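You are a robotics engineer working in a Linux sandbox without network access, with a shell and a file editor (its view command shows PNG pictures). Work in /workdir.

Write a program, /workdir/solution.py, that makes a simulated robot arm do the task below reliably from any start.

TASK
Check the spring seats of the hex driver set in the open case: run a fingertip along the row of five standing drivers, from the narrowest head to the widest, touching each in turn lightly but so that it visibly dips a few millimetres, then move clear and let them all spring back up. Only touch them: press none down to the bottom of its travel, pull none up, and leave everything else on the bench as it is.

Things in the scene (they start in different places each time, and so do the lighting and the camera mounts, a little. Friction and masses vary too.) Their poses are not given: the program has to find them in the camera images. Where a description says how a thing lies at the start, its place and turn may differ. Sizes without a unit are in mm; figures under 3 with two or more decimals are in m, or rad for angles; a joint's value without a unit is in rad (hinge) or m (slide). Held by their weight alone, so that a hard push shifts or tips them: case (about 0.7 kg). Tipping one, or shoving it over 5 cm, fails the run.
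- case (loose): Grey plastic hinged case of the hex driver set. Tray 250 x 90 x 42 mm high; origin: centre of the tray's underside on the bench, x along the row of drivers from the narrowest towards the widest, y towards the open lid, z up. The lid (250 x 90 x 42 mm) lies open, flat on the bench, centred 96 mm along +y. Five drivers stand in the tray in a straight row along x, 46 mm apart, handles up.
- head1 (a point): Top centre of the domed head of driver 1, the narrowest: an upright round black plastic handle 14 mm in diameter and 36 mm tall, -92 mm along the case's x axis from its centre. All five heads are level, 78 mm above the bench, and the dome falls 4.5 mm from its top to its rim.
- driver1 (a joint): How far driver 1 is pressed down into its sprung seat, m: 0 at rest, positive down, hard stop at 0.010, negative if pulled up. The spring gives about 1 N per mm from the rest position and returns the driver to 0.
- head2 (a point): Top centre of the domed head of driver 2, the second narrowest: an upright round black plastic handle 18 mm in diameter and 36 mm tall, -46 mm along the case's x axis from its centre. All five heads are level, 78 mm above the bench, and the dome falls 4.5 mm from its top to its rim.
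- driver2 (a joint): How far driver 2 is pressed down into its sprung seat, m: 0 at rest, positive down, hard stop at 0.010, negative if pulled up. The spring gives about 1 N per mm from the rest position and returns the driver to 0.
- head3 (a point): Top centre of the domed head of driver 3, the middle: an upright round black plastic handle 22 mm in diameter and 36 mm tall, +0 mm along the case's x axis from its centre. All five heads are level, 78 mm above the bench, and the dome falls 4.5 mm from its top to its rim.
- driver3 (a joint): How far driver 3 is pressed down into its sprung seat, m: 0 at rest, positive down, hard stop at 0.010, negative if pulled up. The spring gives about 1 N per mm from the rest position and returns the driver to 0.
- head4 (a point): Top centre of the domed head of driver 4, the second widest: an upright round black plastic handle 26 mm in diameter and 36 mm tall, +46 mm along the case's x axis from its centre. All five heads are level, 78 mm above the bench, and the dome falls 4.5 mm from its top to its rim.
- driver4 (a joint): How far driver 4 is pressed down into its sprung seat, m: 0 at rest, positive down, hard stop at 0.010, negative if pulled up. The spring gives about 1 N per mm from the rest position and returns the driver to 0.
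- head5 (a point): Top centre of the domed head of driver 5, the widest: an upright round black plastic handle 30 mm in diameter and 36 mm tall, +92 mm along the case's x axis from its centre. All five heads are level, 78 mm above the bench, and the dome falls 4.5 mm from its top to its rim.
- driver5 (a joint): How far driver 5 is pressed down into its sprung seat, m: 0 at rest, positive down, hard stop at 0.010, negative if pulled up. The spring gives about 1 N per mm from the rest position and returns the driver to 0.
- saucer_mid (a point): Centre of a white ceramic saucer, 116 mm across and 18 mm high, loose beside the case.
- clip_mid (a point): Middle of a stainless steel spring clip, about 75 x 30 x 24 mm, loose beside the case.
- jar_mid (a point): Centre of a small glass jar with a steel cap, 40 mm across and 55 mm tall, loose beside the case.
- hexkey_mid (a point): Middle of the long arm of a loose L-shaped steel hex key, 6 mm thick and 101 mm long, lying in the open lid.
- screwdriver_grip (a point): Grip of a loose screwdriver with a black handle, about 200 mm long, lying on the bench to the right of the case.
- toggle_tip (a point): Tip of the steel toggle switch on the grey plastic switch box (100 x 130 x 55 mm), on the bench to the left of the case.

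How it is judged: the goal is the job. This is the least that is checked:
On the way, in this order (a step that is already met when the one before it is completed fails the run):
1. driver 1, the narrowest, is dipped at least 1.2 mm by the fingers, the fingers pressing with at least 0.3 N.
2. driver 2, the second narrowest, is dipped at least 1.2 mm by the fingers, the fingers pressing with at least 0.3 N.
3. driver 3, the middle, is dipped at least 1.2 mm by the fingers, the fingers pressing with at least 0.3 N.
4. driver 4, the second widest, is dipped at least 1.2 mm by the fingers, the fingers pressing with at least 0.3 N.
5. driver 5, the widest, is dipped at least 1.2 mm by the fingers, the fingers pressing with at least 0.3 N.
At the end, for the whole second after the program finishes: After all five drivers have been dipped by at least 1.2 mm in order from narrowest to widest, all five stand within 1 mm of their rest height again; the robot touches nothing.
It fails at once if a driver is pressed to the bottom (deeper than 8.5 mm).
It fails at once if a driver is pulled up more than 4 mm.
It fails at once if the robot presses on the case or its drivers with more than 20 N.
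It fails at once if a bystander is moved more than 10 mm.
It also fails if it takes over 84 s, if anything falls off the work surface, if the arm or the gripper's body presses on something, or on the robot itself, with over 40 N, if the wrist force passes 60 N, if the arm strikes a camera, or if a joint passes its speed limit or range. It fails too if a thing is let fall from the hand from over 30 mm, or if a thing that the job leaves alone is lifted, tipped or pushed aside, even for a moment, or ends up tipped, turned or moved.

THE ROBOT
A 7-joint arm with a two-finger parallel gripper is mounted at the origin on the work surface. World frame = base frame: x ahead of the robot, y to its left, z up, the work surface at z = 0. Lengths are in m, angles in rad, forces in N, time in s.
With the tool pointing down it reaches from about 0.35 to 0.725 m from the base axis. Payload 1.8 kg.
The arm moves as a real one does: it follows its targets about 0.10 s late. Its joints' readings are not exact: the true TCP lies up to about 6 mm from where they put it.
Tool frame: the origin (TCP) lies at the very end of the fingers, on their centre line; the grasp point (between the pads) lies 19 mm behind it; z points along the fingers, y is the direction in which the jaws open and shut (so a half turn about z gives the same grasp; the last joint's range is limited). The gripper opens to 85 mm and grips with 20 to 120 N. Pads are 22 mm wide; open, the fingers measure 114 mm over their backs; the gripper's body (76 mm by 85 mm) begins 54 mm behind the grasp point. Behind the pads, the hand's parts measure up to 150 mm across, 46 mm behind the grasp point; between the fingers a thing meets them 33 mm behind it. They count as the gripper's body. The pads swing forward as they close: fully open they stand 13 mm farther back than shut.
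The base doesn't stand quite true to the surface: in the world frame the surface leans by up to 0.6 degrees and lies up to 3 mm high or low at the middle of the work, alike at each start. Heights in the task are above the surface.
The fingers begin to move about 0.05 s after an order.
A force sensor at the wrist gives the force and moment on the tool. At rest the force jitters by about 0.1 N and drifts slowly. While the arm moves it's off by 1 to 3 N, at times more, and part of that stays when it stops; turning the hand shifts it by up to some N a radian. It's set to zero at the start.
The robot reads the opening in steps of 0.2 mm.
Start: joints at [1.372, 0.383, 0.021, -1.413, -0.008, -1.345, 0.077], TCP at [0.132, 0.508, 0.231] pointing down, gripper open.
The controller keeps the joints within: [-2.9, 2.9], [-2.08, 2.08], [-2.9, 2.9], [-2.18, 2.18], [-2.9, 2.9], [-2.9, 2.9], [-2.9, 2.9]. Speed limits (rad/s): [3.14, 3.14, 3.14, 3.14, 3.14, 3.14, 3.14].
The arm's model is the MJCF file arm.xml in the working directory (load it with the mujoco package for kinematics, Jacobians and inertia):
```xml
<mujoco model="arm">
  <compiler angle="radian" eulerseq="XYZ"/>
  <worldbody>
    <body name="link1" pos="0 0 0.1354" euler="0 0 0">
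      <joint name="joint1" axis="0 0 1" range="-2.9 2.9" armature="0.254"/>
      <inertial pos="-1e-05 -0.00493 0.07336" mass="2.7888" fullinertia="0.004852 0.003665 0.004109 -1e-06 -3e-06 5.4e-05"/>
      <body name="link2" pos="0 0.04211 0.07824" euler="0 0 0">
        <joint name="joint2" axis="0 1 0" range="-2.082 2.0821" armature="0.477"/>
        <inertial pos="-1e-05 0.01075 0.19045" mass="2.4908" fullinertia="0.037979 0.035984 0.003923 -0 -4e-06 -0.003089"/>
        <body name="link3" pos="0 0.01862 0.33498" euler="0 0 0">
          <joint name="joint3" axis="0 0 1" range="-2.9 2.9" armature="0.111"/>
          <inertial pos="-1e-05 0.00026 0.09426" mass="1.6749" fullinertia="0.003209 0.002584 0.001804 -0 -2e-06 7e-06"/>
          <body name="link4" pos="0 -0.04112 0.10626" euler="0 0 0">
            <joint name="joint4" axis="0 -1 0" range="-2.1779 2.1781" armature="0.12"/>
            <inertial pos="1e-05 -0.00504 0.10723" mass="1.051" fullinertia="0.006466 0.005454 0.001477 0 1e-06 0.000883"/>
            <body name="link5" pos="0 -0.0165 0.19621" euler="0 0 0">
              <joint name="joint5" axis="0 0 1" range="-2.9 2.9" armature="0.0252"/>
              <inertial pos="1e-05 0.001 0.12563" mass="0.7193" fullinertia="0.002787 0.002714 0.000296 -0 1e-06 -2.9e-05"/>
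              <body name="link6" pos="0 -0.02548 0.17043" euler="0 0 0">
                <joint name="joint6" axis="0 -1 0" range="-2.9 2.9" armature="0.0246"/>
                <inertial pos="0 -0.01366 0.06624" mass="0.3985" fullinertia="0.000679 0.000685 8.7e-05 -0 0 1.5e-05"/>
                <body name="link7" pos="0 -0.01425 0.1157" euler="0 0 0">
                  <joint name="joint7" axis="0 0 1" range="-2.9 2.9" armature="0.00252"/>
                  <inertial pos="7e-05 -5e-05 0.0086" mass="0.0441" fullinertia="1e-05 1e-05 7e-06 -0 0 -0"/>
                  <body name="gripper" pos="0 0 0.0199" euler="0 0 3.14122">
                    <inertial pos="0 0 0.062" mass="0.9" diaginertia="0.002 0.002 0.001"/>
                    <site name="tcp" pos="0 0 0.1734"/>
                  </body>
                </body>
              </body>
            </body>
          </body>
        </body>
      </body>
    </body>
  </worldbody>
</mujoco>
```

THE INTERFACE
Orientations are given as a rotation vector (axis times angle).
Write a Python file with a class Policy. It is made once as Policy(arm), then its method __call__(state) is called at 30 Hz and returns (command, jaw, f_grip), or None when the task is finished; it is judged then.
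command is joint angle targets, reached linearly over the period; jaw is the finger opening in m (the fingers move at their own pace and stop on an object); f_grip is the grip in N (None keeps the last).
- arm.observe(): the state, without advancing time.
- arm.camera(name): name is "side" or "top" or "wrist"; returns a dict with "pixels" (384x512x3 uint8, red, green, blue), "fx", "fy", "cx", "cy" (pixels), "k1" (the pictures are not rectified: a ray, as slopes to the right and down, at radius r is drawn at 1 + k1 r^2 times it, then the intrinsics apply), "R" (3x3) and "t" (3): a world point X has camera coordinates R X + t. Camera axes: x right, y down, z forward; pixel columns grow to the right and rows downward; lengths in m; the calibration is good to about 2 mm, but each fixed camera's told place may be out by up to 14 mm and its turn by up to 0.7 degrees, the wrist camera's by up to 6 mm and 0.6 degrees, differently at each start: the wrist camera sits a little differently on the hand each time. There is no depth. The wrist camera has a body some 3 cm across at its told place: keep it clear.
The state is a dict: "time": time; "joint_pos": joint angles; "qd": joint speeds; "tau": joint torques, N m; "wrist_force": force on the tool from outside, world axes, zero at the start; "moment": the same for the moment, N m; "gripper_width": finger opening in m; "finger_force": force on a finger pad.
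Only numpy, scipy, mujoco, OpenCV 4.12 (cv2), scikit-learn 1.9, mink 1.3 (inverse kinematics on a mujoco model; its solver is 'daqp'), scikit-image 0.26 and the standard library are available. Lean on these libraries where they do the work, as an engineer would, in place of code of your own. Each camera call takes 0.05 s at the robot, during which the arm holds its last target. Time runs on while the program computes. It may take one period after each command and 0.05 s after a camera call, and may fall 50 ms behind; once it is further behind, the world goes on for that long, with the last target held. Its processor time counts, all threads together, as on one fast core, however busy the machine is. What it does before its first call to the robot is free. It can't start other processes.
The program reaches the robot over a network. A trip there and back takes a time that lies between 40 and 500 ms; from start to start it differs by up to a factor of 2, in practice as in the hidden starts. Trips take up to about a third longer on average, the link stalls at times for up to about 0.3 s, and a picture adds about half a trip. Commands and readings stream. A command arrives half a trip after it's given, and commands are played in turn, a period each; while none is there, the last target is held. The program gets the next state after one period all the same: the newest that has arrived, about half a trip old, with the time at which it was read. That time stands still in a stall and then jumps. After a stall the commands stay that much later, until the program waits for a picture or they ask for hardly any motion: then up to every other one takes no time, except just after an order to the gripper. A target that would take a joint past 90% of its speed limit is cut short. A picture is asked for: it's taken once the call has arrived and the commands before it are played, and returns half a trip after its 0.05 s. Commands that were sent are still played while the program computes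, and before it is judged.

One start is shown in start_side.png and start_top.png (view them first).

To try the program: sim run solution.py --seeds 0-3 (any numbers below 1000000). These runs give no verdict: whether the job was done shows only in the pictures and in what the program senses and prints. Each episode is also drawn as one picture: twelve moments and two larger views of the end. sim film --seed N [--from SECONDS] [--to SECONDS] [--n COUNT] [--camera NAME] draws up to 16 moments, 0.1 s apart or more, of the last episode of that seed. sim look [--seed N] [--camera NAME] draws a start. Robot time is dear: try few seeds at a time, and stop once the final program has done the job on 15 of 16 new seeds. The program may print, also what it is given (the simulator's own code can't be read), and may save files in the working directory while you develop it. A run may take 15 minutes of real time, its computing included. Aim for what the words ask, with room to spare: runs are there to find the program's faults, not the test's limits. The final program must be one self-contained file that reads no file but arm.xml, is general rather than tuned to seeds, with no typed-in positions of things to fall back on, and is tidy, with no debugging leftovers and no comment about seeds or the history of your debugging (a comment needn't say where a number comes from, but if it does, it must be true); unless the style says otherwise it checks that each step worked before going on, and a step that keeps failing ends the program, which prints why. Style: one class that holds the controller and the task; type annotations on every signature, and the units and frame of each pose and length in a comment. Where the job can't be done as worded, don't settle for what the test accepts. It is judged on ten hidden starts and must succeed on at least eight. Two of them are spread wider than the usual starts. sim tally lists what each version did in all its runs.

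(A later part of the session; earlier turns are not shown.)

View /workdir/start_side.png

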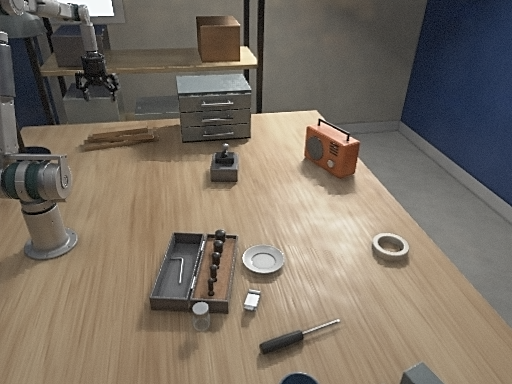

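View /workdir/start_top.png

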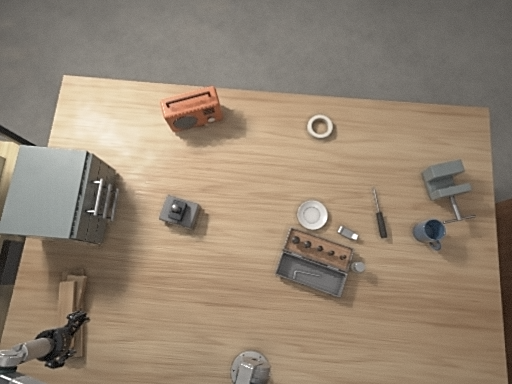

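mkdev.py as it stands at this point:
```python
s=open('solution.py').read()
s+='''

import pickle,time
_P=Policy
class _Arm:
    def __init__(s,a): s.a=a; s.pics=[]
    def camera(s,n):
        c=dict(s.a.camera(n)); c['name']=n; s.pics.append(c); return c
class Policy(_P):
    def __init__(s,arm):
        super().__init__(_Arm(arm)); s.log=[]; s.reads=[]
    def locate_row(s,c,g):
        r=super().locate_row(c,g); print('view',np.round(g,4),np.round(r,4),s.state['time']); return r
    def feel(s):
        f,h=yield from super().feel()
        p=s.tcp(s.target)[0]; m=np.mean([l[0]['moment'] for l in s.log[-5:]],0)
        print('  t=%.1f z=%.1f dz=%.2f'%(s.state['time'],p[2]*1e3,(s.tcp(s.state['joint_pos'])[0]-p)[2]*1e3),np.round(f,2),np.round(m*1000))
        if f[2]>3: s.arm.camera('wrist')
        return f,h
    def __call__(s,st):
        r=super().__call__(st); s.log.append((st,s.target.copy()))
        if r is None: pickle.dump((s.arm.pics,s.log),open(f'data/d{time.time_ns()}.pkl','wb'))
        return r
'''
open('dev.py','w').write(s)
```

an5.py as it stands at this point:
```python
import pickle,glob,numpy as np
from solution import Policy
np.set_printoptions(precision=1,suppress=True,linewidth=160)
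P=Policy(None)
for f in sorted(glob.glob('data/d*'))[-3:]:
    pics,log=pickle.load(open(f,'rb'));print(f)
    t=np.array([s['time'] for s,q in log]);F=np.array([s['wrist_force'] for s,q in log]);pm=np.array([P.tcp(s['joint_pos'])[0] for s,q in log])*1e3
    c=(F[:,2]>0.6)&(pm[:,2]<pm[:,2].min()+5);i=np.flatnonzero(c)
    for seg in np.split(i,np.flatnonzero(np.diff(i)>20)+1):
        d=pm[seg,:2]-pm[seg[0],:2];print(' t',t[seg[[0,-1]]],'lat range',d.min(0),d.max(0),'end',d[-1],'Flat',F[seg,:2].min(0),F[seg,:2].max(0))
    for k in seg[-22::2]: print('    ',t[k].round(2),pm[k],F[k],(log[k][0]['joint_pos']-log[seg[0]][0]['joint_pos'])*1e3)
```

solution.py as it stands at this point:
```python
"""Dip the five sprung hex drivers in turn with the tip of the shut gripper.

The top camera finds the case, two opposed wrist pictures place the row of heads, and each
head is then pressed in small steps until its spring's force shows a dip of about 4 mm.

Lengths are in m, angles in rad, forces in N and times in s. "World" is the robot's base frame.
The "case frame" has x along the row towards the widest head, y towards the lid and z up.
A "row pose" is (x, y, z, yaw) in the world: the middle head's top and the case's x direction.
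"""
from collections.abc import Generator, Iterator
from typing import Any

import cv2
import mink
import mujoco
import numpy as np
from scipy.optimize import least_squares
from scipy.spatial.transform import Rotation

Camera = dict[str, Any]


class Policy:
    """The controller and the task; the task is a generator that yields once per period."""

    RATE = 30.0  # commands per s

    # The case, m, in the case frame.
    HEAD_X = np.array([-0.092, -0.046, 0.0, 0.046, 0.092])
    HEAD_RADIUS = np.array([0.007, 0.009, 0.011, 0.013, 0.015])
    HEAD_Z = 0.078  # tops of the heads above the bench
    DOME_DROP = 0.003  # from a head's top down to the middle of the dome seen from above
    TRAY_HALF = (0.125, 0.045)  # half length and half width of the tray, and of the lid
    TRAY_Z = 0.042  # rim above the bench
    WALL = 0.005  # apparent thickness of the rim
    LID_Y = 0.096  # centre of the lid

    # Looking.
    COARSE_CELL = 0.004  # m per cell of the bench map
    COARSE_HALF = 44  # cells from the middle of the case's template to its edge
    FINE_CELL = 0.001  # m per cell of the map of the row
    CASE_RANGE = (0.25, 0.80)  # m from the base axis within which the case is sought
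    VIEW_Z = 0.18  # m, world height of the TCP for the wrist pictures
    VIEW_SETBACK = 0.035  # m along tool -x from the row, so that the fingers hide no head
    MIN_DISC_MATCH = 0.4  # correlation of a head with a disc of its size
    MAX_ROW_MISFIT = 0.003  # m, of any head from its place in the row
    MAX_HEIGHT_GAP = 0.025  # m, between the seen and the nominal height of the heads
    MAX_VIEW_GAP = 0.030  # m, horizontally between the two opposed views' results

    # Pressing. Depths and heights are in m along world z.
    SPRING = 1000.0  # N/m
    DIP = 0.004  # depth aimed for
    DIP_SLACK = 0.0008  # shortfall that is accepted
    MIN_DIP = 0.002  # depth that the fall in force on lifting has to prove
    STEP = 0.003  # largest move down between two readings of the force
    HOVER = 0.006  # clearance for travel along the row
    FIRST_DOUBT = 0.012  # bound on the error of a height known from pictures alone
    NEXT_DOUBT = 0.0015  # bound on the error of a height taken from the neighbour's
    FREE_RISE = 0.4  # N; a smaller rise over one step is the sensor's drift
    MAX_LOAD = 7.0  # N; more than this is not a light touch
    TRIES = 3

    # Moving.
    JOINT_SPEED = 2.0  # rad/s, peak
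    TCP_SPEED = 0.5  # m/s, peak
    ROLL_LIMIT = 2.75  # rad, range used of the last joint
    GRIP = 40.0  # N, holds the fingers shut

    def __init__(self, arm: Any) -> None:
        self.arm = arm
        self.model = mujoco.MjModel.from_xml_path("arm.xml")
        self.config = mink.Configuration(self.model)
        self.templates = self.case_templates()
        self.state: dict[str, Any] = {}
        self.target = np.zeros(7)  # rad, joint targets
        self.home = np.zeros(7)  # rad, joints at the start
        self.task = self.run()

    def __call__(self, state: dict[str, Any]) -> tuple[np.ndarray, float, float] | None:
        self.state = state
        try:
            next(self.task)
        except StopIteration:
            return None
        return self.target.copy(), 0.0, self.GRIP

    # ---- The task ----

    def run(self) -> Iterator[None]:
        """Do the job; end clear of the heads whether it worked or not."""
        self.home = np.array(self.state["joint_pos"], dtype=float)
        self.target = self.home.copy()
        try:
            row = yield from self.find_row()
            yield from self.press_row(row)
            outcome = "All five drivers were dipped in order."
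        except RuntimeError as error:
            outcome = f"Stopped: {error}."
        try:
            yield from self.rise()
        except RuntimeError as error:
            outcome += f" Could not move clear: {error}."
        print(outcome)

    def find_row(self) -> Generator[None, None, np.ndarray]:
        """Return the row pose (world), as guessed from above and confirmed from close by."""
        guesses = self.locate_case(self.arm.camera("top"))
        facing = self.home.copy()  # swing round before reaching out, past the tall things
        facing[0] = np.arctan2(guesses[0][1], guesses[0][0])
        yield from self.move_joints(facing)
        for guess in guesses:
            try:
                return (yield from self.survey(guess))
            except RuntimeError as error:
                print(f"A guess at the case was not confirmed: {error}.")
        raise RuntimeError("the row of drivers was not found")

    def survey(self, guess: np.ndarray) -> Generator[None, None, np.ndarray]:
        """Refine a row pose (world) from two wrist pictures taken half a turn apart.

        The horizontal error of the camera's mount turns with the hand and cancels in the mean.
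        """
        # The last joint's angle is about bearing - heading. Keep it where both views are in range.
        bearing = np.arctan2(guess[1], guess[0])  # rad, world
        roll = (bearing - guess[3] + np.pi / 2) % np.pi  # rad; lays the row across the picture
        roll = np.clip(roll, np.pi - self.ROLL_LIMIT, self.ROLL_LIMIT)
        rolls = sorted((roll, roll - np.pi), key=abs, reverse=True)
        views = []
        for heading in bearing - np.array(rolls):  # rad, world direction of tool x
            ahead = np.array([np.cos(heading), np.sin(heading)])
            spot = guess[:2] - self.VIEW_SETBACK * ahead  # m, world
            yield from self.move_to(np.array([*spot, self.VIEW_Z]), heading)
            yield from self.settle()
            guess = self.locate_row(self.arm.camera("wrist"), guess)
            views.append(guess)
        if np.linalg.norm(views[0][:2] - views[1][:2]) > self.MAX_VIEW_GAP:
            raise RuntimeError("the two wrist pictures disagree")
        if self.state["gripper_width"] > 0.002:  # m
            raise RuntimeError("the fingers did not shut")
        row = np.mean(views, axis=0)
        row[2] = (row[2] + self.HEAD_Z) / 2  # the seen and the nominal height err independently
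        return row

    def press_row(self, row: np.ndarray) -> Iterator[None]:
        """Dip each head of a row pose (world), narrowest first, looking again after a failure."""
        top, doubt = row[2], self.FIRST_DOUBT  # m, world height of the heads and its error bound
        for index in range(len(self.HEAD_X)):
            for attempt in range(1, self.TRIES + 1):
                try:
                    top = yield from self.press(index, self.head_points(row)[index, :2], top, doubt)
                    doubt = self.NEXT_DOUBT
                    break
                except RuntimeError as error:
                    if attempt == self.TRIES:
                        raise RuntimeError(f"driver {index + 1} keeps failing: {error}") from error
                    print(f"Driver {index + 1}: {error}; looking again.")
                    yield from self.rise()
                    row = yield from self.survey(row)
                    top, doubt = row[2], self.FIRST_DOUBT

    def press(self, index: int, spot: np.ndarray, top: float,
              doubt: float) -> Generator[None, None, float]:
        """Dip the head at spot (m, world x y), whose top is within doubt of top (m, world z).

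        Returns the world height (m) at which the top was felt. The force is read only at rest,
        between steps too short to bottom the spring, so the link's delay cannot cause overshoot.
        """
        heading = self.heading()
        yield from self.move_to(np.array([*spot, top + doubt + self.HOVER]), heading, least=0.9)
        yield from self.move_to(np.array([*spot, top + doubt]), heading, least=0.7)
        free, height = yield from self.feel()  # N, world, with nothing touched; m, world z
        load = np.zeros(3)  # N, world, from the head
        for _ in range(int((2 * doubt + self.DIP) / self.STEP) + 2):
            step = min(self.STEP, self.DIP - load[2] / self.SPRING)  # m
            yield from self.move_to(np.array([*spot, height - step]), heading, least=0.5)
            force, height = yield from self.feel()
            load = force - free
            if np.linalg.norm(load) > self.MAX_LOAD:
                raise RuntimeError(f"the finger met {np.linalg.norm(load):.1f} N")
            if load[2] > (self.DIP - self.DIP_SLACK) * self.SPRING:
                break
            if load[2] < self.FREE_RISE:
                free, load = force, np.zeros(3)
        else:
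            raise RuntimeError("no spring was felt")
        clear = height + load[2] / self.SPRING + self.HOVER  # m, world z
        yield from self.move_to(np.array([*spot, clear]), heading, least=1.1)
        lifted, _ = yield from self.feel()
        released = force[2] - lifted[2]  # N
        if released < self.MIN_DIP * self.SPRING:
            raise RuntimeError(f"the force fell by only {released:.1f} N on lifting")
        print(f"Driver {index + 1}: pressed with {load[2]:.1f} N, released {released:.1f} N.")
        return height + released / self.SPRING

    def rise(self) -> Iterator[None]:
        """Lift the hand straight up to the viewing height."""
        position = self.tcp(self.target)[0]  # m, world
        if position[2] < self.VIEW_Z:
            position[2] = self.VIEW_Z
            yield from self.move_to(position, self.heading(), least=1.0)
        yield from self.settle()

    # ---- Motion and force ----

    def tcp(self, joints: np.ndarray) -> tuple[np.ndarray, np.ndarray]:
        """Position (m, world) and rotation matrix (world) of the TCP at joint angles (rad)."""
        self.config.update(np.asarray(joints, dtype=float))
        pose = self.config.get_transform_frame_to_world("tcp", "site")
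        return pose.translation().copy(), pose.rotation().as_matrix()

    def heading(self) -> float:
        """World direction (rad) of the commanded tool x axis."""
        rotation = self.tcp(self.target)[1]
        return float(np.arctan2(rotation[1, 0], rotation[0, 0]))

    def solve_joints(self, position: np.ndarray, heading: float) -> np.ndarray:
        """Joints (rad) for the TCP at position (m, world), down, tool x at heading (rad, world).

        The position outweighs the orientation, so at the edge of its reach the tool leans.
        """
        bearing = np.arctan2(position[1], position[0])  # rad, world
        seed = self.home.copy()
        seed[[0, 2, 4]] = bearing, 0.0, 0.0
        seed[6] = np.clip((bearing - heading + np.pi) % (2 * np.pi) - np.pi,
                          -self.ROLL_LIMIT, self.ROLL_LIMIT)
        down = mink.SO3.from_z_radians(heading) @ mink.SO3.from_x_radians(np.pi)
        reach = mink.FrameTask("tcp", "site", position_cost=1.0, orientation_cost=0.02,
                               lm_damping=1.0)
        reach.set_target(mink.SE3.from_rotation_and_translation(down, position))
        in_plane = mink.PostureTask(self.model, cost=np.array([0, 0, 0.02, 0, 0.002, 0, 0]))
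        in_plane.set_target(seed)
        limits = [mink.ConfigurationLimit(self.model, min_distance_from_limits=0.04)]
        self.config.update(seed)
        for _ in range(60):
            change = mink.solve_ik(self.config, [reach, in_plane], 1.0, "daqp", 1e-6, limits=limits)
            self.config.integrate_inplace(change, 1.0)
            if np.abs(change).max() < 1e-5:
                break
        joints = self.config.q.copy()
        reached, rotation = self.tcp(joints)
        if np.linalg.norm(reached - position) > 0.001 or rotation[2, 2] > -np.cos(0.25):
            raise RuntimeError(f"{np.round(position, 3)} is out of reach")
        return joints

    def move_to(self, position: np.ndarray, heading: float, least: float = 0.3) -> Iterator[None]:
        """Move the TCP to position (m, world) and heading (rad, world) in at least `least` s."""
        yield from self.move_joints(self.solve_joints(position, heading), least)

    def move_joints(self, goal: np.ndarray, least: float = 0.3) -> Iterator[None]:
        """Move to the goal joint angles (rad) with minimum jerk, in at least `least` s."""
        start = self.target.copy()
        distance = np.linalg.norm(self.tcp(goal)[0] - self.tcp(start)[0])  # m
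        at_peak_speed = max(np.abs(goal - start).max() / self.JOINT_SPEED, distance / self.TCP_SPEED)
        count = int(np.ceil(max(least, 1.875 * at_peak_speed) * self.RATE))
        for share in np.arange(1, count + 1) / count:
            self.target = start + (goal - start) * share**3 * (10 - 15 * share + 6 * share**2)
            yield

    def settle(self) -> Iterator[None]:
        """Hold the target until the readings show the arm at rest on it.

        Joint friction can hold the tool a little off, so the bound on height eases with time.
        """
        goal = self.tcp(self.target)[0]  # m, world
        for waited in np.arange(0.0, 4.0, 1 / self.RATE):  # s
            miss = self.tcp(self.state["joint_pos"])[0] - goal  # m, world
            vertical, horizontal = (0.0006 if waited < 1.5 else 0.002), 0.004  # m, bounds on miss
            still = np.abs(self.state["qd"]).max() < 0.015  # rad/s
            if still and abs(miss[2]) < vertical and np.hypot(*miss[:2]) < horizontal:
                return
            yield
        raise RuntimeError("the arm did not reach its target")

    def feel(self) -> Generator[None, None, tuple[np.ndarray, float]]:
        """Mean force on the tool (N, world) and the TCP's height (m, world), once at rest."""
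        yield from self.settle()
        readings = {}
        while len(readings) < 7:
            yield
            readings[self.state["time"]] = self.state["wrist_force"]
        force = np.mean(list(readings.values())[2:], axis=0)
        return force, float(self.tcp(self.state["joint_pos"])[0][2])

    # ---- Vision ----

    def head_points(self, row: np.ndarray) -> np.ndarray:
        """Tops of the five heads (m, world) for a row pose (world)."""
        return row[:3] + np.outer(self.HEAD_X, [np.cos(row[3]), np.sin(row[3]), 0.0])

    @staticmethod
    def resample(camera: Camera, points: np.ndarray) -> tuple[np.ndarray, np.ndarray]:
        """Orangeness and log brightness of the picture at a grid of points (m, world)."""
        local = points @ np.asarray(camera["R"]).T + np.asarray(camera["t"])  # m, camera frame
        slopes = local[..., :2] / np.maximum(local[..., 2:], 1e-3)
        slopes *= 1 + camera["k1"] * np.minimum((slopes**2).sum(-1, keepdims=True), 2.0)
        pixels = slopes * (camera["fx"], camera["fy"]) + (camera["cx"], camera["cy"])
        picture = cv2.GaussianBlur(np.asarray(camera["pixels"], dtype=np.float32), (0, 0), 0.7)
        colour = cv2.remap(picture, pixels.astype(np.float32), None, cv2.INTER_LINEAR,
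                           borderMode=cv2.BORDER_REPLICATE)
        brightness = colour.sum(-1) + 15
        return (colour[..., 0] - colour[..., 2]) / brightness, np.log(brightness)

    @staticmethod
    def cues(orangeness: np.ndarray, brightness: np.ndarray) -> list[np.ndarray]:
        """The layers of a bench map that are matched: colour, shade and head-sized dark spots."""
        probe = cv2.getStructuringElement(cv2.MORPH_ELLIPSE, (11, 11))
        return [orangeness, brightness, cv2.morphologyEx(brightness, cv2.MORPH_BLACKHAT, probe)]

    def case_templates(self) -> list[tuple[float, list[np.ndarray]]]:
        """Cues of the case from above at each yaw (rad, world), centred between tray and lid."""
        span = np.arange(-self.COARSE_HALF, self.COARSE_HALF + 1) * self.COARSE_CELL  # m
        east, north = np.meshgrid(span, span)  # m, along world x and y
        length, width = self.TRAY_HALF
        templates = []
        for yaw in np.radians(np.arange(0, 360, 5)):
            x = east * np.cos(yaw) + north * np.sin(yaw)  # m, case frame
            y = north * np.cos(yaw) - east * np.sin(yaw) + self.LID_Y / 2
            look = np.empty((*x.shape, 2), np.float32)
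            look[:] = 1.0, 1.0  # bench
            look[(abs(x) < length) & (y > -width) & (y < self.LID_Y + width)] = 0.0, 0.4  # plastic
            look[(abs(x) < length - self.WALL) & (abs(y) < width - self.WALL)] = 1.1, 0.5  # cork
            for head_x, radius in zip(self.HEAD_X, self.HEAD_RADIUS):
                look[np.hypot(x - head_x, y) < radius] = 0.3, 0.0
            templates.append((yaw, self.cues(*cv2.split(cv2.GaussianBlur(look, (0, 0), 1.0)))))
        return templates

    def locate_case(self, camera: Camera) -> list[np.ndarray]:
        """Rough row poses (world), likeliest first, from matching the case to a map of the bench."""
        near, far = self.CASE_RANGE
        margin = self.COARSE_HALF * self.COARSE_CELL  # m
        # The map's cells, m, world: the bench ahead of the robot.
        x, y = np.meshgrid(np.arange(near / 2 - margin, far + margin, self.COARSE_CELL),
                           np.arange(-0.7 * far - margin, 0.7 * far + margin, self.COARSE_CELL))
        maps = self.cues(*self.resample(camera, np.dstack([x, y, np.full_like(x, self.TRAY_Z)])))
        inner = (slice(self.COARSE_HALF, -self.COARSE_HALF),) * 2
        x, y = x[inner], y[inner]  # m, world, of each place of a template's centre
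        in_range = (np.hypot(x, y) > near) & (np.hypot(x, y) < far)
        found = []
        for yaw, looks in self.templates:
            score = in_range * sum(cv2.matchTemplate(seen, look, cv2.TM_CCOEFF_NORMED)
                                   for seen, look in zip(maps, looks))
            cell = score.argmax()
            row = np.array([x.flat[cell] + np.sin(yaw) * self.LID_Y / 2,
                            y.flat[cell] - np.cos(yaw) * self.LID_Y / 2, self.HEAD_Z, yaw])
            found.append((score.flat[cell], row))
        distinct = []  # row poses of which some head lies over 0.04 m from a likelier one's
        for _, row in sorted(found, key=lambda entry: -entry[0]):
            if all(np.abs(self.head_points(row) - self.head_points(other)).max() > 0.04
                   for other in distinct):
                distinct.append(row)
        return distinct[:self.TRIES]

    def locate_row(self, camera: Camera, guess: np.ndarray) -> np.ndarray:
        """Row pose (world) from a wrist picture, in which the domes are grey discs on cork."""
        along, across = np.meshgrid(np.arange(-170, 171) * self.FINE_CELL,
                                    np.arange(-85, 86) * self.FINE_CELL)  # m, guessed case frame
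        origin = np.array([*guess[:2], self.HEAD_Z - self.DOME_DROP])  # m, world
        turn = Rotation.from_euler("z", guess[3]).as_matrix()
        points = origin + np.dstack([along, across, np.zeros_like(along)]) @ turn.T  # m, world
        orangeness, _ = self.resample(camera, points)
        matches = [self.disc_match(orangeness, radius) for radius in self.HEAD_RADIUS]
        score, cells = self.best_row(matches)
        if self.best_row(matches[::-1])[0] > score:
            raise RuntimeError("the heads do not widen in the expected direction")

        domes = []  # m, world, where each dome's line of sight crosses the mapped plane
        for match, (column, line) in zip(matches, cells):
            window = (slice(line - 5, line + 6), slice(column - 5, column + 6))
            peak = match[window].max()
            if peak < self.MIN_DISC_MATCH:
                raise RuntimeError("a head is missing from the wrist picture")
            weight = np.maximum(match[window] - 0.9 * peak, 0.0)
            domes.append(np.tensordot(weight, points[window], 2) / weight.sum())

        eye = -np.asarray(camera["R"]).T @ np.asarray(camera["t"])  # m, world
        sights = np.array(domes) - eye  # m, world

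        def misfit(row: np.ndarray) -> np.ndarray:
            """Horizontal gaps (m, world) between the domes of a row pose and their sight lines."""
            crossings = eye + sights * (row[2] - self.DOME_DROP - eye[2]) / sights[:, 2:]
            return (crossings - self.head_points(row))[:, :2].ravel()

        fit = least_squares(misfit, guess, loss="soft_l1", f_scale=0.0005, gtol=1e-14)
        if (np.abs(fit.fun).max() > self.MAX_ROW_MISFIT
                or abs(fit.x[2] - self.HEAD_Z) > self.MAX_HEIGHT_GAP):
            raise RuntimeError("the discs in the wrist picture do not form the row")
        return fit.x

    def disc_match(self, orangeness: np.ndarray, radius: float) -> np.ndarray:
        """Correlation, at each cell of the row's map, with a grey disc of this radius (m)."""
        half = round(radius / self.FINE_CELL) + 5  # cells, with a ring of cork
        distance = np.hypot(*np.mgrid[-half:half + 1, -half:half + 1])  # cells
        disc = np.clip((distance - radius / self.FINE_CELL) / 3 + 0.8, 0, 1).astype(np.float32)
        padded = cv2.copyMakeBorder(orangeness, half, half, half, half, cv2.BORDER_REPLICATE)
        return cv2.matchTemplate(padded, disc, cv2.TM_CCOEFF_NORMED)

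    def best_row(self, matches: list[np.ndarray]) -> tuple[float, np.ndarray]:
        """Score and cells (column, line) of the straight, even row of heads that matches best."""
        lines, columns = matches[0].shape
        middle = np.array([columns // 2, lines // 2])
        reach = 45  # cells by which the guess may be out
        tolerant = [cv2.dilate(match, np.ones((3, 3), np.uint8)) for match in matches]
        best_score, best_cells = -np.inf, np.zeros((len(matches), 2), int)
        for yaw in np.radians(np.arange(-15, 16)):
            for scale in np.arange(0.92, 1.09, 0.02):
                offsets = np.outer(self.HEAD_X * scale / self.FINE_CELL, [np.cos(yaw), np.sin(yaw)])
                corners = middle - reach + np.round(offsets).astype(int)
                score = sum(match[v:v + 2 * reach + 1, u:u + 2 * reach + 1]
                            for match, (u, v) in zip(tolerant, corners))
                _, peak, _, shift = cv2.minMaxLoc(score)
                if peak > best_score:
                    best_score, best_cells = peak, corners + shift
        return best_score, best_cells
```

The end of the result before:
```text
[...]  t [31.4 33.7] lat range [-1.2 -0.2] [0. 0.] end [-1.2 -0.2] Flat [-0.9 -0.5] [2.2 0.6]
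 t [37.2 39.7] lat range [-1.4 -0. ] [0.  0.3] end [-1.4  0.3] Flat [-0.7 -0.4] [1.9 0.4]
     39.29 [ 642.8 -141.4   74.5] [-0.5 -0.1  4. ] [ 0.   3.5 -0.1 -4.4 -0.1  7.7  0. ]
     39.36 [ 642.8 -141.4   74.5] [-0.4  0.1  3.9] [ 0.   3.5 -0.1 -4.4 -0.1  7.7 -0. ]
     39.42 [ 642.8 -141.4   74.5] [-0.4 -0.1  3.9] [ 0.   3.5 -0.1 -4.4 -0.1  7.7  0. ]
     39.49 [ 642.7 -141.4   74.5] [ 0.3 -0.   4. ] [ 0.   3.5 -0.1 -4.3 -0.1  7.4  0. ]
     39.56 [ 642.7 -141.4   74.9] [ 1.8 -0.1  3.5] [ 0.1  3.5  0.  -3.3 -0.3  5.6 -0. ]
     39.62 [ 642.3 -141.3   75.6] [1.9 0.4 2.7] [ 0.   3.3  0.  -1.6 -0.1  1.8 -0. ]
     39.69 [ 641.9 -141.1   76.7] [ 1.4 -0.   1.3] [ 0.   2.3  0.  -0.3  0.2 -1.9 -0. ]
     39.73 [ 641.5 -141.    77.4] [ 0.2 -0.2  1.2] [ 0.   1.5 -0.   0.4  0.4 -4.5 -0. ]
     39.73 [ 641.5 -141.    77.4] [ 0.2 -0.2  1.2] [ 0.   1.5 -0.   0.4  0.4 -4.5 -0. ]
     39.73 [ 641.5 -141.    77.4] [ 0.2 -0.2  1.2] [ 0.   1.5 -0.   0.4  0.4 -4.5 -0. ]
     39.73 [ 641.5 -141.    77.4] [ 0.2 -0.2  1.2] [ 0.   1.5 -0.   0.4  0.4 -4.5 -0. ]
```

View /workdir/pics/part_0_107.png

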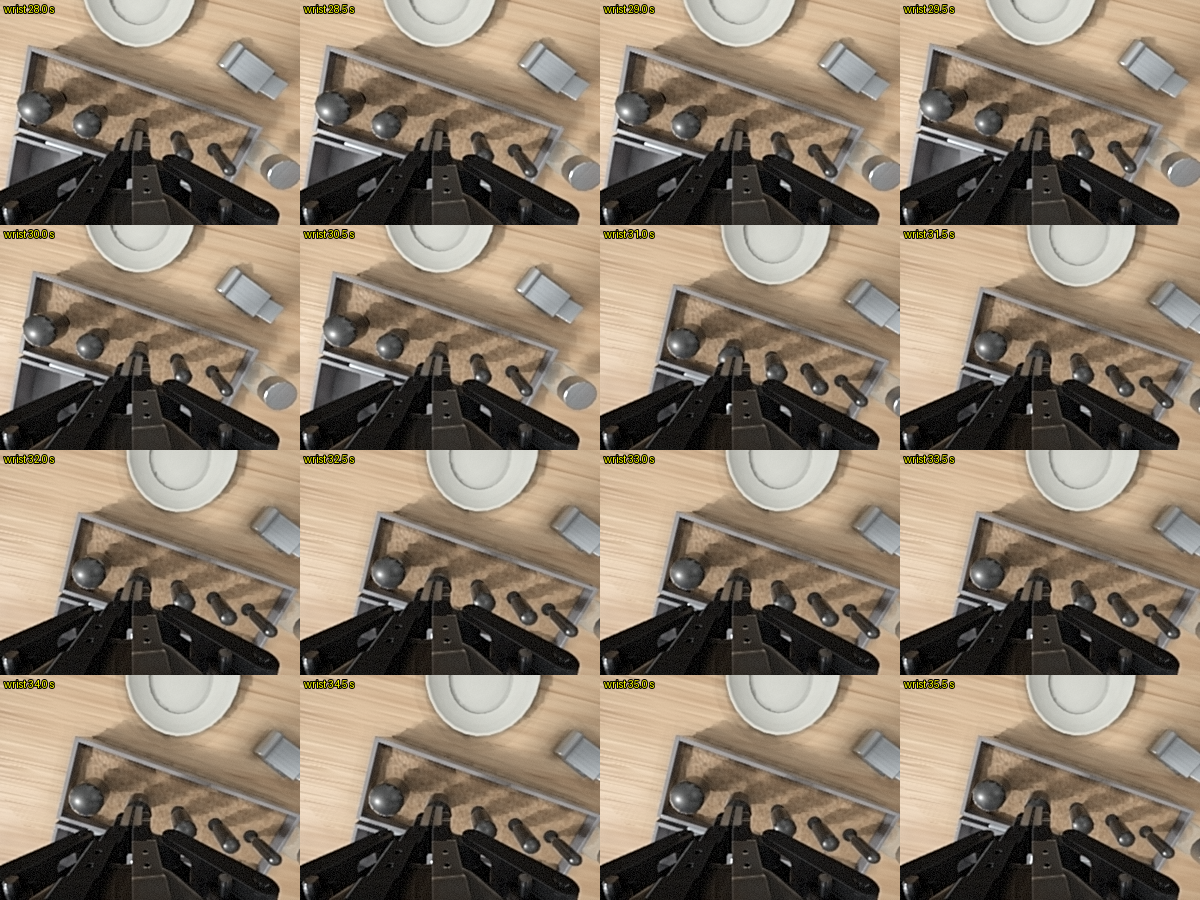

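```bash
cd /workdir; for s in $(seq 100 115); do sim film --seed $s --from 0 --to 60 --n 2 --camera side; done > films.txt; cat films.txt | head -3; python - <<'E'
import cv2,numpy as np
out=[]
for l in open('films.txt'):
    im=cv2.imread(l.split()[-1]);a,b=im[:,:600].astype(int),im[:,600:].astype(int)
    d=np.clip(128+2*(b-a),0,255).astype(np.uint8)
    out.append(cv2.resize(d[170:380,180:460],None,fx=1.7,fy=1.7))
cv2.imwrite('m.png',np.vstack([np.hstack(out[i:i+4]) for i in range(0,16,4)]))
E
```

View /workdir/m.png

```text
picture: /workdir/pics/part_2_100.png
picture: /workdir/pics/part_3_101.png
picture: /workdir/pics/part_4_102.png
```

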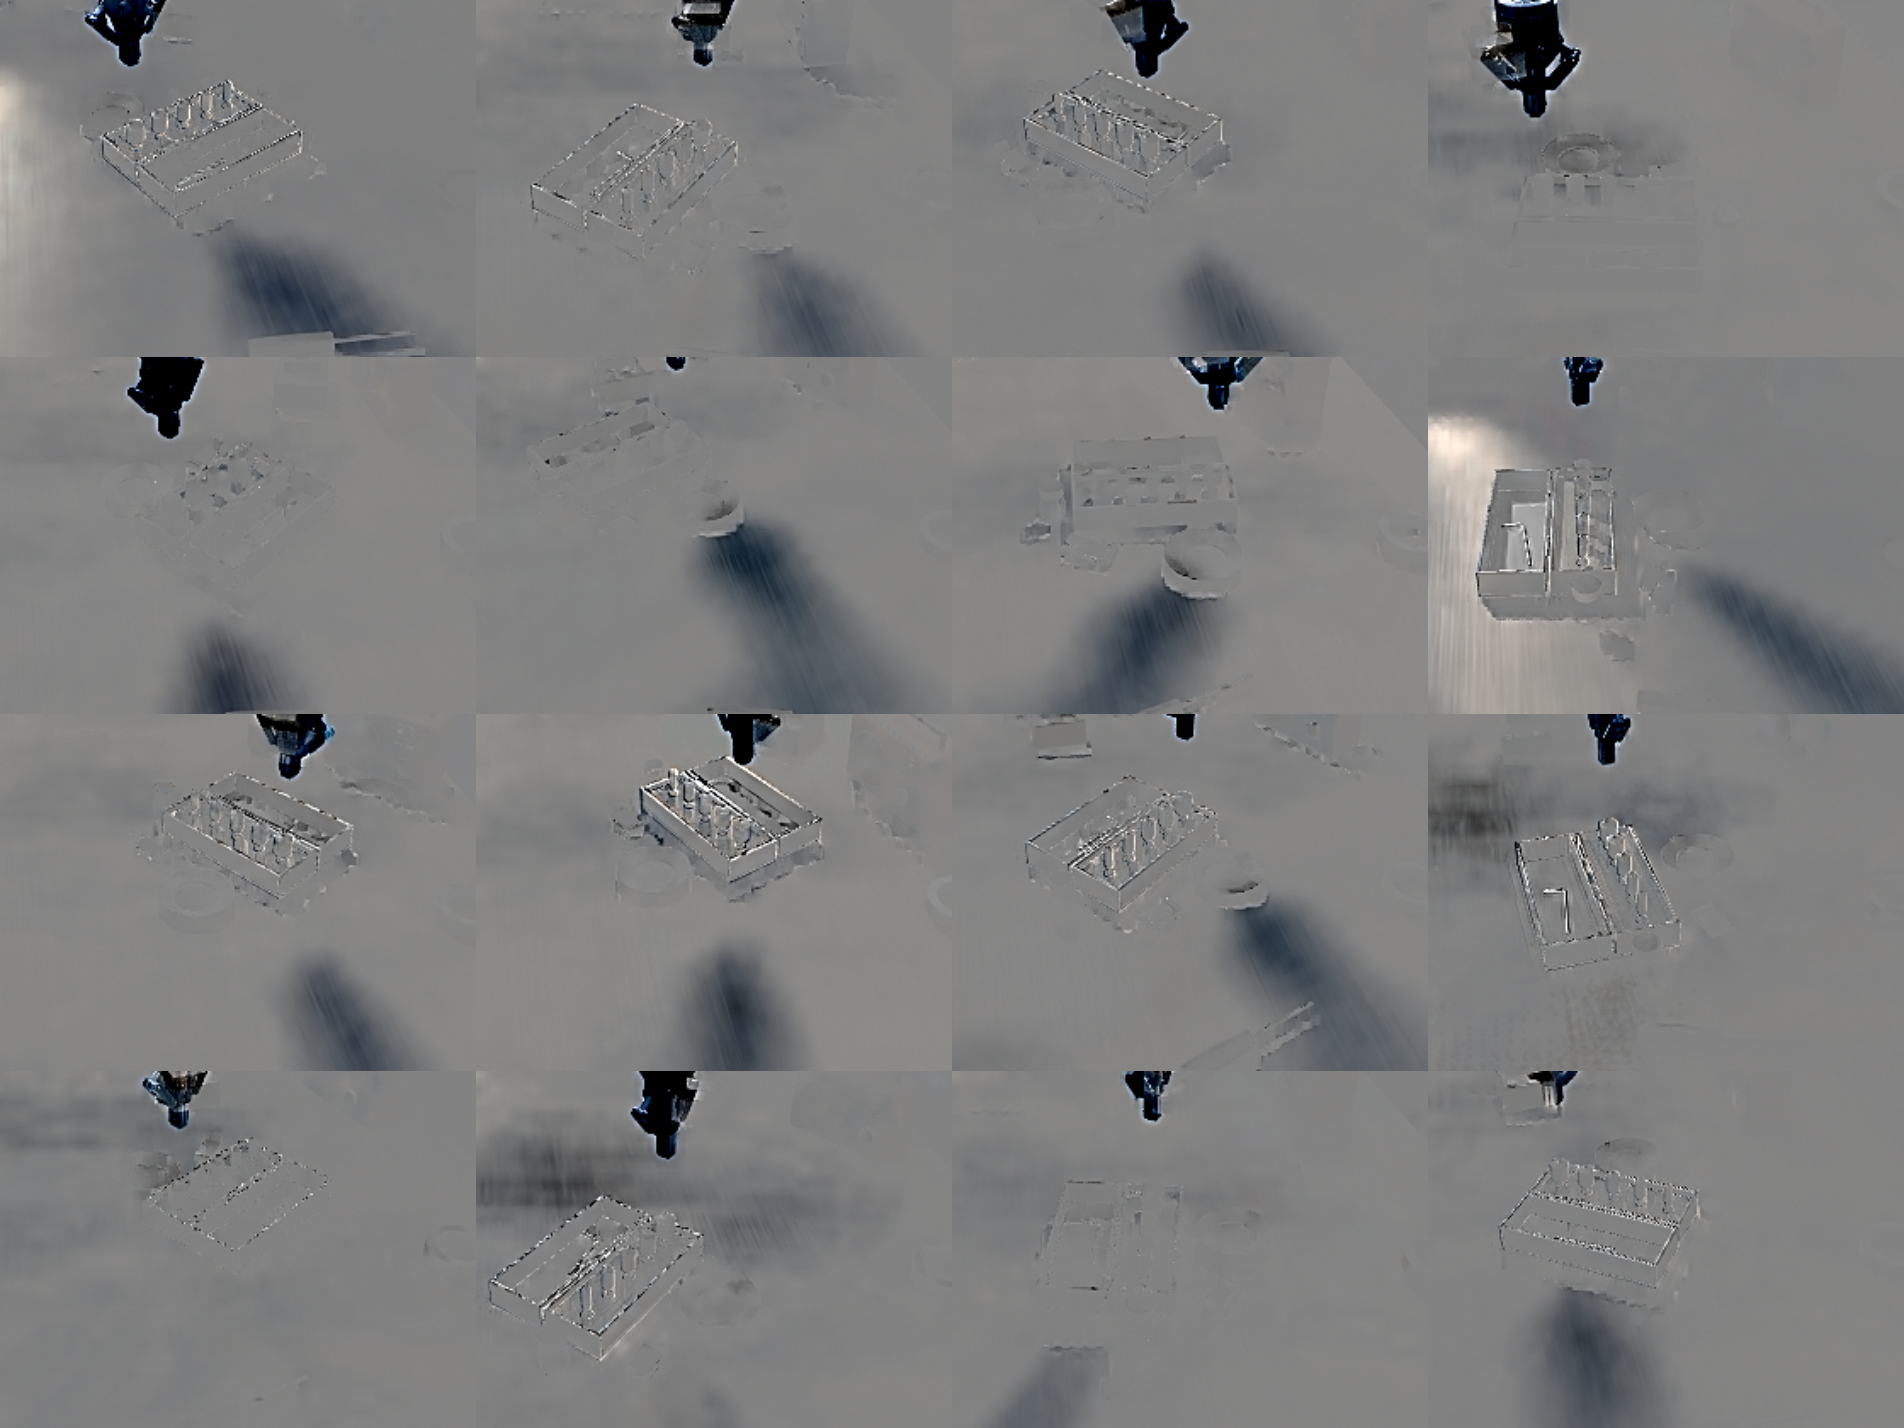

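```bash
cd /workdir; cp solution.py v4.py; python - <<'E'
s=open('solution.py').read()
def rep(a,b):
    global s
    assert s.count(a)==1,a
    s=s.replace(a,b)
rep('''        clear = height + load[2] / self.SPRING + self.HOVER  # m, world z
        yield from self.move_to(np.array([*spot, clear]), heading, least=1.1)
''','''        yield from self.lift_off(load[2] / self.SPRING + self.HOVER)
''')
rep('''    def rise(self)''','''    def lift_off(self, distance: float) -> Iterator[None]:
        """Raise the TCP by a short distance (m, world z) with the shoulder and elbow alone.

        On reversing, the wrist would start before the stickier shoulder and drag the case along.
        """
        self.config.update(self.target)
        jacobian = np.zeros((3, self.model.nv))  # m/rad, world
        mujoco.mj_jacSite(self.model, self.config.data, jacobian, None, self.model.site("tcp").id)
        moving = [1, 3]  # shoulder and elbow
        goal = self.target.copy()
        goal[moving] += np.linalg.lstsq(jacobian[:, moving], [0.0, 0.0, distance], rcond=None)[0]
        yield from self.move_joints(goal, least=1.3)

    def rise(self)''')
open('solution.py','w').write(s)
E
python mkdev.py; sim run dev.py --seeds 109 | grep -v '^      t='; sim run dev.py --seeds 111 | grep -v '^      t='; sim tally | tail -2; sed -i 's/\[-3:\]/[-2:]/' an5.py; python an5.py
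```

```text
seed 109: ran (45.04 s, 0.3 s of it while the program computed)
  peaks (forces smoothed over 0.04 s; joint_speed as a share of its limit): {'wrist_N': 4.49, 'joint_speed': 0.64}
  printed:
    view [0.6215 0.0357 0.078  5.1487] [0.6235 0.0619 0.0754 5.1116] 6.05
    view [0.6235 0.0619 0.0754 5.1116] [0.6327 0.0506 0.0746 5.1175] 9.65
    Driver 1: pressed with 3.3 N, released 3.4 N.
    Driver 2: pressed with 3.6 N, released 3.9 N.
    Driver 3: pressed with 3.6 N, released 3.9 N.
    Driver 4: pressed with 3.8 N, released 4.0 N.
    Driver 5: pressed with 3.7 N, released 3.7 N.
    All five drivers were dipped in order.
seed 109 drawn, picture: /workdir/pics/film_24_109.png
1 run
seed 111: ran (47.14 s, 0.28 s of it while the program computed)
  peaks (forces smoothed over 0.04 s; joint_speed as a share of its limit): {'wrist_N': 4.29, 'joint_speed': 0.64}
  printed:
    view [ 0.561  -0.108   0.078   1.5708] [ 0.5623 -0.0911  0.0792  1.6309] 6.4167
    view [ 0.5623 -0.0911  0.0792  1.6309] [ 0.5601 -0.0944  0.0788  1.6315] 10.0167
    Driver 1: pressed with 3.6 N, released 3.6 N.
    Driver 2: pressed with 3.8 N, released 4.0 N.
    Driver 3: pressed with 3.5 N, released 3.5 N.
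    Driver 4: pressed with 3.8 N, released 4.0 N.
    Driver 5: pressed with 4.0 N, released 4.2 N.
    All five drivers were dipped in order.
seed 111 drawn, picture: /workdir/pics/film_25_111.png
1 run
version 5, dev.py: 2 runs, on seeds 109,111; peak wrist force 4 N, highest fall 0 mm, largest shift of a thing to be left alone 0 mm
The program as it stands hasn't run.
data/d1799214655816292144.pkl
 t [15.1 17.7] lat range [-1.4 -0.3] [0.1 0. ] end [-1.4 -0.3] Flat [-0.2 -0.3] [2.3 0.9]
 t [21.1 23.9] lat range [-0.2 -0. ] [0.  0.2] end [-0.2  0.2] Flat [-0.8 -0.4] [0.3 0.3]
 t [27.1 29.6] lat range [-0.  -0.1] [0.1 0. ] end [-0.  -0.1] Flat [-0.8 -0.4] [0.5 1.2]
 t [33.  35.3] lat range [-0.  -0.1] [0. 0.] end [-0. -0.] Flat [-0.9 -0.3] [0.3 0.5]
 t [38.8 41.3] lat range [-0.  -0.1] [0. 0.] end [-0.  -0.1] Flat [-1.1 -0.2] [0.1 1.1]
     40.83 [664.2 -28.3  74.5] [-0.8  0.6  3.8] [-0.1  3.3 -0.  -4.4  0.1  7.9  0. ]
     40.89 [664.2 -28.3  74.5] [-0.7  0.7  3.9] [-0.1  3.3 -0.  -4.4  0.1  7.9 -0. ]
     40.96 [664.2 -28.3  74.5] [-0.8  0.5  3.9] [-0.1  3.3 -0.  -4.5  0.1  8.   0. ]
     41.0 [664.2 -28.3  74.4] [-0.7  0.5  4.1] [-0.1  3.3 -0.  -4.6  0.1  8.   0. ]
     41.09 [664.1 -28.3  74.4] [-0.6  0.6  4. ] [-0.1  3.3  0.  -4.8 -0.   8.3  0. ]
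     41.16 [664.1 -28.3  74.3] [-0.2  0.5  4.1] [-0.1  3.3  0.  -5.  -0.   8.5  0. ]
     41.22 [664.1 -28.3  74.2] [-0.1  0.7  4.1] [-0.1  3.2  0.1 -5.3 -0.1  8.8  0. ]
     41.29 [664.1 -28.3  74.7] [-0.1  0.6  3.7] [-0.2  2.2  0.3 -6.  -0.2  9.3 -0. ]
     41.31 [664.1 -28.3  74.9] [-0.5  0.7  3.5] [-0.3  1.7  0.3 -6.2 -0.2  9.4 -0. ]
     41.31 [664.1 -28.3  74.9] [-0.5  0.7  3.5] [-0.3  1.7  0.3 -6.2 -0.2  9.4 -0. ]
     41.31 [664.1 -28.3  74.9] [-0.5  0.7  3.5] [-0.3  1.7  0.3 -6.2 -0.2  9.4 -0. ]
data/d1799214711989051876.pkl
 t [16.8 19.4] lat range [-0. -0.] [0. 0.] end [-0.  0.] Flat [-0.6 -0.9] [0.5 0.2]
 t [23.  25.5] lat range [-0.1 -0.1] [0. 0.] end [-0.  -0.1] Flat [-0.8 -0.2] [0.5 1. ]
 t [29.1 31.6] lat range [-0. -0.] [0.1 0.1] end [-0.   0.1] Flat [-0.8 -0.8] [0.2 0.1]
 t [35.1 37.6] lat range [-0. -0.] [0. 0.] end [-0.  0.] Flat [-0.8 -0.7] [0.3 0. ]
 t [41.1 43.6] lat range [-0. -0.] [0. 0.] end [-0.  0.] Flat [-1. -1.] [0.2 0.1]
     42.92 [555.7  -1.   74.7] [-0.9 -0.2  4.6] [ 0.1  4.7 -0.1 -4.1 -0.1  9.   0. ]
     42.98 [555.7  -1.   74.7] [-0.9 -0.3  4.7] [ 0.1  4.7  0.1 -4.2 -0.4  8.9  0. ]
     43.04 [555.7  -1.   74.7] [-1.  -0.3  4.4] [ 0.1  4.7  0.1 -4.2 -0.5  9.   0. ]
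     43.12 [555.7  -1.   74.7] [-0.8 -0.3  4.5] [-0.1  4.7  0.2 -4.2 -0.2  9.   0. ]
     43.19 [555.7  -1.   74.7] [-0.5 -0.3  4.7] [-0.1  4.7  0.2 -4.3 -0.2  9.1  0. ]
     43.25 [555.7  -1.   74.6] [-0.4 -0.3  4.8] [-0.2  4.7  0.2 -4.5 -0.2  9.3  0. ]
     43.32 [555.6  -1.   74.5] [-0.1 -0.3  4.8] [-0.1  4.7  0.2 -4.7 -0.2  9.6 -0. ]
     43.38 [555.6  -1.   74.6] [-0.2 -0.5  4.5] [-0.2  4.4  0.2 -5.1 -0.2 10.1 -0. ]
     43.46 [555.6  -1.   75.5] [-0.5 -0.5  3.5] [-0.2  2.3  0.2 -5.8 -0.1 10.4 -0. ]
     43.52 [555.7  -1.   76.5] [-0.3 -0.9  1.9] [-0.2 -0.1  0.2 -6.7  0.1 10.8 -0. ]
     43.59 [555.7  -0.9  77.6] [ 0.  -0.9  0.9] [-0.4 -2.5  0.2 -7.6  0.5 11.2  0. ]
```

```bash
cd /workdir; python - <<'E'
import pickle,glob,numpy as np
from solution import Policy
np.set_printoptions(precision=1,suppress=True,linewidth=160)
P=Policy(None)
pics,log=pickle.load(open(sorted(glob.glob('data/d*'))[-2],'rb'))
for s,q in log[::2]:
    if 14.9<s['time']<18.2: print('%.2f'%s['time'],P.tcp(s['joint_pos'])[0]*1e3,P.tcp(q)[0]*1e3,np.array(s['wrist_force']),(s['joint_pos']-q)*1e3)
E
```

```text
14.95 [592.2 140.9  79.4] [592.1 140.9  76.7] [-0.1 -0.2  0.5] [-0.1 -2.8 -0.   2.9  0.  -5.5 -0. ]
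14.98 [592.3 140.9  79.3] [592.1 140.9  76.4] [ 0.1 -0.1  0.6] [-0.1 -3.   0.   3.3  0.  -5.7 -0. ]
15.05 [592.3 140.9  78.7] [592.1 140.9  76.4] [0.6 0.  0.7] [-0.1 -2.4 -0.   2.6  0.1 -4.3 -0. ]
15.15 [592.4 140.9  77.8] [592.1 140.9  76.4] [-0.1 -0.   1.5] [-0.1 -1.5  0.   1.5 -0.1 -2.1 -0. ]
15.21 [592.4 140.9  77.3] [592.1 140.9  76.4] [-0.1 -0.3  1.5] [-0.1 -1.   0.   1.1 -0.1 -1.2 -0. ]
15.28 [592.4 140.9  77. ] [592.1 140.9  76.4] [0.  0.  1.9] [-0.1 -0.7  0.   0.7 -0.1 -0.5 -0. ]
15.35 [592.4 140.9  76.8] [592.1 140.9  76.4] [ 0.4 -0.1  1.9] [-0.1 -0.5  0.   0.5 -0.2 -0.1 -0. ]
15.42 [592.4 140.9  76.7] [592.1 140.9  76.4] [0.2 0.1 2.2] [-0.  -0.4  0.   0.4 -0.2  0.1 -0. ]
15.47 [592.4 140.9  76.7] [592.1 140.9  76.4] [0.3 0.1 2.1] [-0.1 -0.4  0.   0.4 -0.2  0.1 -0. ]
15.53 [592.4 140.9  76.7] [592.1 140.9  76.4] [ 0.1 -0.   2.3] [-0.  -0.3  0.   0.3 -0.2  0.2 -0. ]
15.62 [592.4 140.9  76.6] [592.1 140.9  76.3] [0.2 0.2 2.4] [-0.  -0.3  0.   0.4 -0.2  0.1 -0. ]
15.68 [592.4 140.9  76.6] [592.1 140.9  76. ] [0.5 0.2 2.4] [-0.1 -0.6  0.   0.6 -0.2 -0.5 -0. ]
15.75 [592.4 140.9  76.5] [592.1 140.9  75.6] [0.4 0.1 2.4] [-0.  -1.   0.   1.1 -0.2 -1.3 -0. ]
15.82 [592.4 140.9  76.5] [592.1 140.9  75.2] [0.5 0.2 2.6] [-0.  -1.4  0.   1.5 -0.2 -2.2 -0. ]
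15.88 [592.3 140.9  76.5] [592.1 140.9  74.8] [0.5 0.2 2.6] [-0.  -1.7  0.   1.8 -0.2 -2.9 -0. ]
15.94 [592.3 140.9  76.3] [592.1 140.9  74.6] [0.6 0.3 2.5] [-0.  -1.7  0.   1.9 -0.3 -3.  -0. ]
15.98 [592.3 140.9  76.1] [592.1 140.9  74.6] [0.2 0.1 2.5] [-0.  -1.6  0.   1.7 -0.3 -2.7 -0. ]
16.08 [592.4 140.9  75.6] [592.1 140.9  74.6] [ 0.1 -0.1  3.2] [-0.  -1.   0.   1.1 -0.3 -1.5 -0. ]
16.13 [592.4 140.9  75.3] [592.1 140.9  74.6] [0.3 0.3 3.3] [-0.  -0.8  0.   0.9 -0.3 -1.  -0. ]
16.20 [592.4 140.9  75.1] [592.1 140.9  74.6] [0.  0.3 3.3] [-0.  -0.5  0.   0.6 -0.3 -0.4 -0. ]
16.27 [592.4 140.9  75. ] [592.1 140.9  74.6] [0.2 0.2 3.5] [-0.  -0.4  0.   0.4 -0.3 -0.1 -0. ]
16.35 [592.3 140.9  74.9] [592.1 140.9  74.6] [0.2 0.3 3.5] [-0.  -0.3  0.   0.3 -0.3  0.   0. ]
16.41 [592.3 140.9  74.9] [592.1 140.9  74.6] [0.1 0.1 3.6] [-0.  -0.3  0.   0.3 -0.3  0.1 -0. ]
16.77 [592.3 140.9  74.7] [592.1 140.9  74.6] [0.5 0.4 3.9] [-0.  -0.   0.   0.2 -0.3  0.2 -0. ]
16.82 [592.3 140.9  74.7] [592.1 140.9  74.8] [0.7 0.4 3.9] [-0.   0.2  0.   0.3 -0.3  0.3 -0. ]
16.90 [592.3 140.9  74.7] [592.1 140.9  75. ] [0.6 0.3 3.8] [-0.   0.7  0.   0.4 -0.3  0.3 -0. ]
16.98 [592.3 140.9  74.7] [592.1 140.9  75.4] [0.6 0.4 3.9] [-0.   1.5  0.   0.6 -0.3  0.3 -0. ]
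17.04 [592.3 140.9  74.7] [592.1 140.9  75.9] [0.8 0.4 3.9] [-0.   2.5  0.   0.9 -0.2  0.3 -0. ]
17.11 [592.3 140.9  74.7] [592.1 140.9  76.5] [0.9 0.4 3.9] [-0.   3.7  0.   1.2 -0.2  0.4 -0. ]
17.18 [592.3 140.9  74.6] [592.1 140.9  77.3] [1.  0.4 3.9] [-0.   5.2  0.   1.5 -0.3  0.4 -0. ]
17.23 [592.3 140.9  74.6] [592.1 140.9  78.1] [1.1 0.5 4. ] [-0.   6.8  0.   1.9 -0.3  0.5 -0. ]
17.29 [592.2 140.9  74.6] [592.1 140.9  79. ] [1.3 0.7 4. ] [-0.   8.5  0.   2.3 -0.3  0.6 -0. ]
17.38 [592.2 140.8  74.5] [592.1 140.9  79.9] [1.9 0.7 4.2] [-0.  10.2  0.   2.5 -0.4  0.8 -0. ]
17.44 [592.1 140.8  74.8] [592.1 140.9  80.8] [1.9 0.6 3.4] [-0.  11.2  0.   2.5 -0.4  0.8 -0. ]
17.51 [591.9 140.7  75.6] [592.1 140.9  81.6] [1.5 0.6 3.3] [-0.  11.1  0.   2.2 -0.4  0.8 -0. ]
17.57 [591.7 140.6  76.5] [592.1 140.9  82.3] [1.4 0.9 2.5] [-0.1 10.4 -0.   1.7 -0.3  0.7 -0. ]
17.64 [591.5 140.6  77.4] [592.1 140.9  82.8] [1.  0.7 1.6] [-0.1  9.4 -0.   1.  -0.1  0.4 -0. ]
17.71 [591.1 140.6  78.3] [592.1 140.9  83.3] [0.4 0.5 0.5] [-0.1  8.3 -0.2  0.1  0.8  0.1 -0. ]
17.76 [590.8 140.7  78.9] [592.1 140.9  83.6] [-0.3 -0.2  0.3] [-0.1  7.5 -0.3 -0.3  1.4 -0.1 -0. ]
17.84 [590.5 140.9  80.2] [592.  140.9  83.8] [-0.2 -0.4 -0.4] [-0.   5.5 -0.2 -0.7  2.4 -1.3 -0. ]
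17.89 [590.6 140.7  81. ] [592.  140.9  83.8] [ 0.4 -0.5 -0.3] [-0.1  4.3 -0.3 -0.6  1.8 -1.6 -0. ]
17.98 [590.8 140.8  82.1] [592.  140.9  83.9] [ 0.3 -0.2  0.1] [-0.1  2.4 -0.3 -0.6  1.9 -1.7 -0. ]
18.03 [590.9 141.   82.7] [592.  140.9  83.9] [-0.3 -0.1 -0. ] [-0.   1.5 -0.2 -0.6  2.3 -1.7 -0. ]
18.10 [591.1 140.6  83.2] [592.  140.9  83.9] [-0.1 -0.4  0. ] [-0.1  0.8 -0.3 -0.6  0.9 -1.7 -0. ]
18.18 [591.2 140.7  83.5] [592.  140.9  83.9] [ 0.1 -0.   0.2] [-0.1  0.3 -0.3 -0.6  0.9 -1.7 -0. ]
```

```bash
cd /workdir; sim run solution.py --seeds 200-207 > r1.txt; grep -v drawn r1.txt | grep -v 'Driver .: pressed' ; sim tally | tail -1
```

```text
seed 200: ran (15.87 s, 0.32 s of it while the program computed)
  peaks (forces smoothed over 0.04 s; joint_speed as a share of its limit): {'wrist_N': 3.1, 'joint_speed': 0.64}
  printed:
    A guess at the case was not confirmed: the discs in the wrist picture do not form the row.
    A guess at the case was not confirmed: a head is missing from the wrist picture.
    A guess at the case was not confirmed: the heads do not widen in the expected direction.
    Stopped: the row of drivers was not found.
seed 201: ran (42.94 s, 0.33 s of it while the program computed)
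  peaks (forces smoothed over 0.04 s; joint_speed as a share of its limit): {'wrist_N': 4.05, 'joint_speed': 0.63}
  printed:
    All five drivers were dipped in order.
seed 202: ran (42.45 s, 0.32 s of it while the program computed)
  peaks (forces smoothed over 0.04 s; joint_speed as a share of its limit): {'wrist_N': 4.09, 'joint_speed': 0.64}
  printed:
    All five drivers were dipped in order.
seed 203: ran (42.77 s, 0.3 s of it while the program computed)
  peaks (forces smoothed over 0.04 s; joint_speed as a share of its limit): {'wrist_N': 4.24, 'joint_speed': 0.63}
  printed:
    All five drivers were dipped in order.
seed 204: ran (42.48 s, 0.3 s of it while the program computed)
  peaks (forces smoothed over 0.04 s; joint_speed as a share of its limit): {'wrist_N': 7.08, 'joint_speed': 0.64}
  printed:
    All five drivers were dipped in order.
seed 205: ran (43.98 s, 0.29 s of it while the program computed)
  peaks (forces smoothed over 0.04 s; joint_speed as a share of its limit): {'wrist_N': 9.33, 'joint_speed': 0.63}
  printed:
    All five drivers were dipped in order.
seed 206: ran (41.36 s, 0.28 s of it while the program computed)
  peaks (forces smoothed over 0.04 s; joint_speed as a share of its limit): {'wrist_N': 4.2, 'joint_speed': 0.63}
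  printed:
    All five drivers were dipped in order.
seed 207: ran (41.3 s, 0.28 s of it while the program computed)
  peaks (forces smoothed over 0.04 s; joint_speed as a share of its limit): {'wrist_N': 3.96, 'joint_speed': 0.63}
  printed:
    All five drivers were dipped in order.
8 run
version 6, solution.py as it stands: 8 runs, on seeds 200-207; peak wrist force 9 N, highest fall 0 mm, largest shift of a thing to be left alone 0 mm
```

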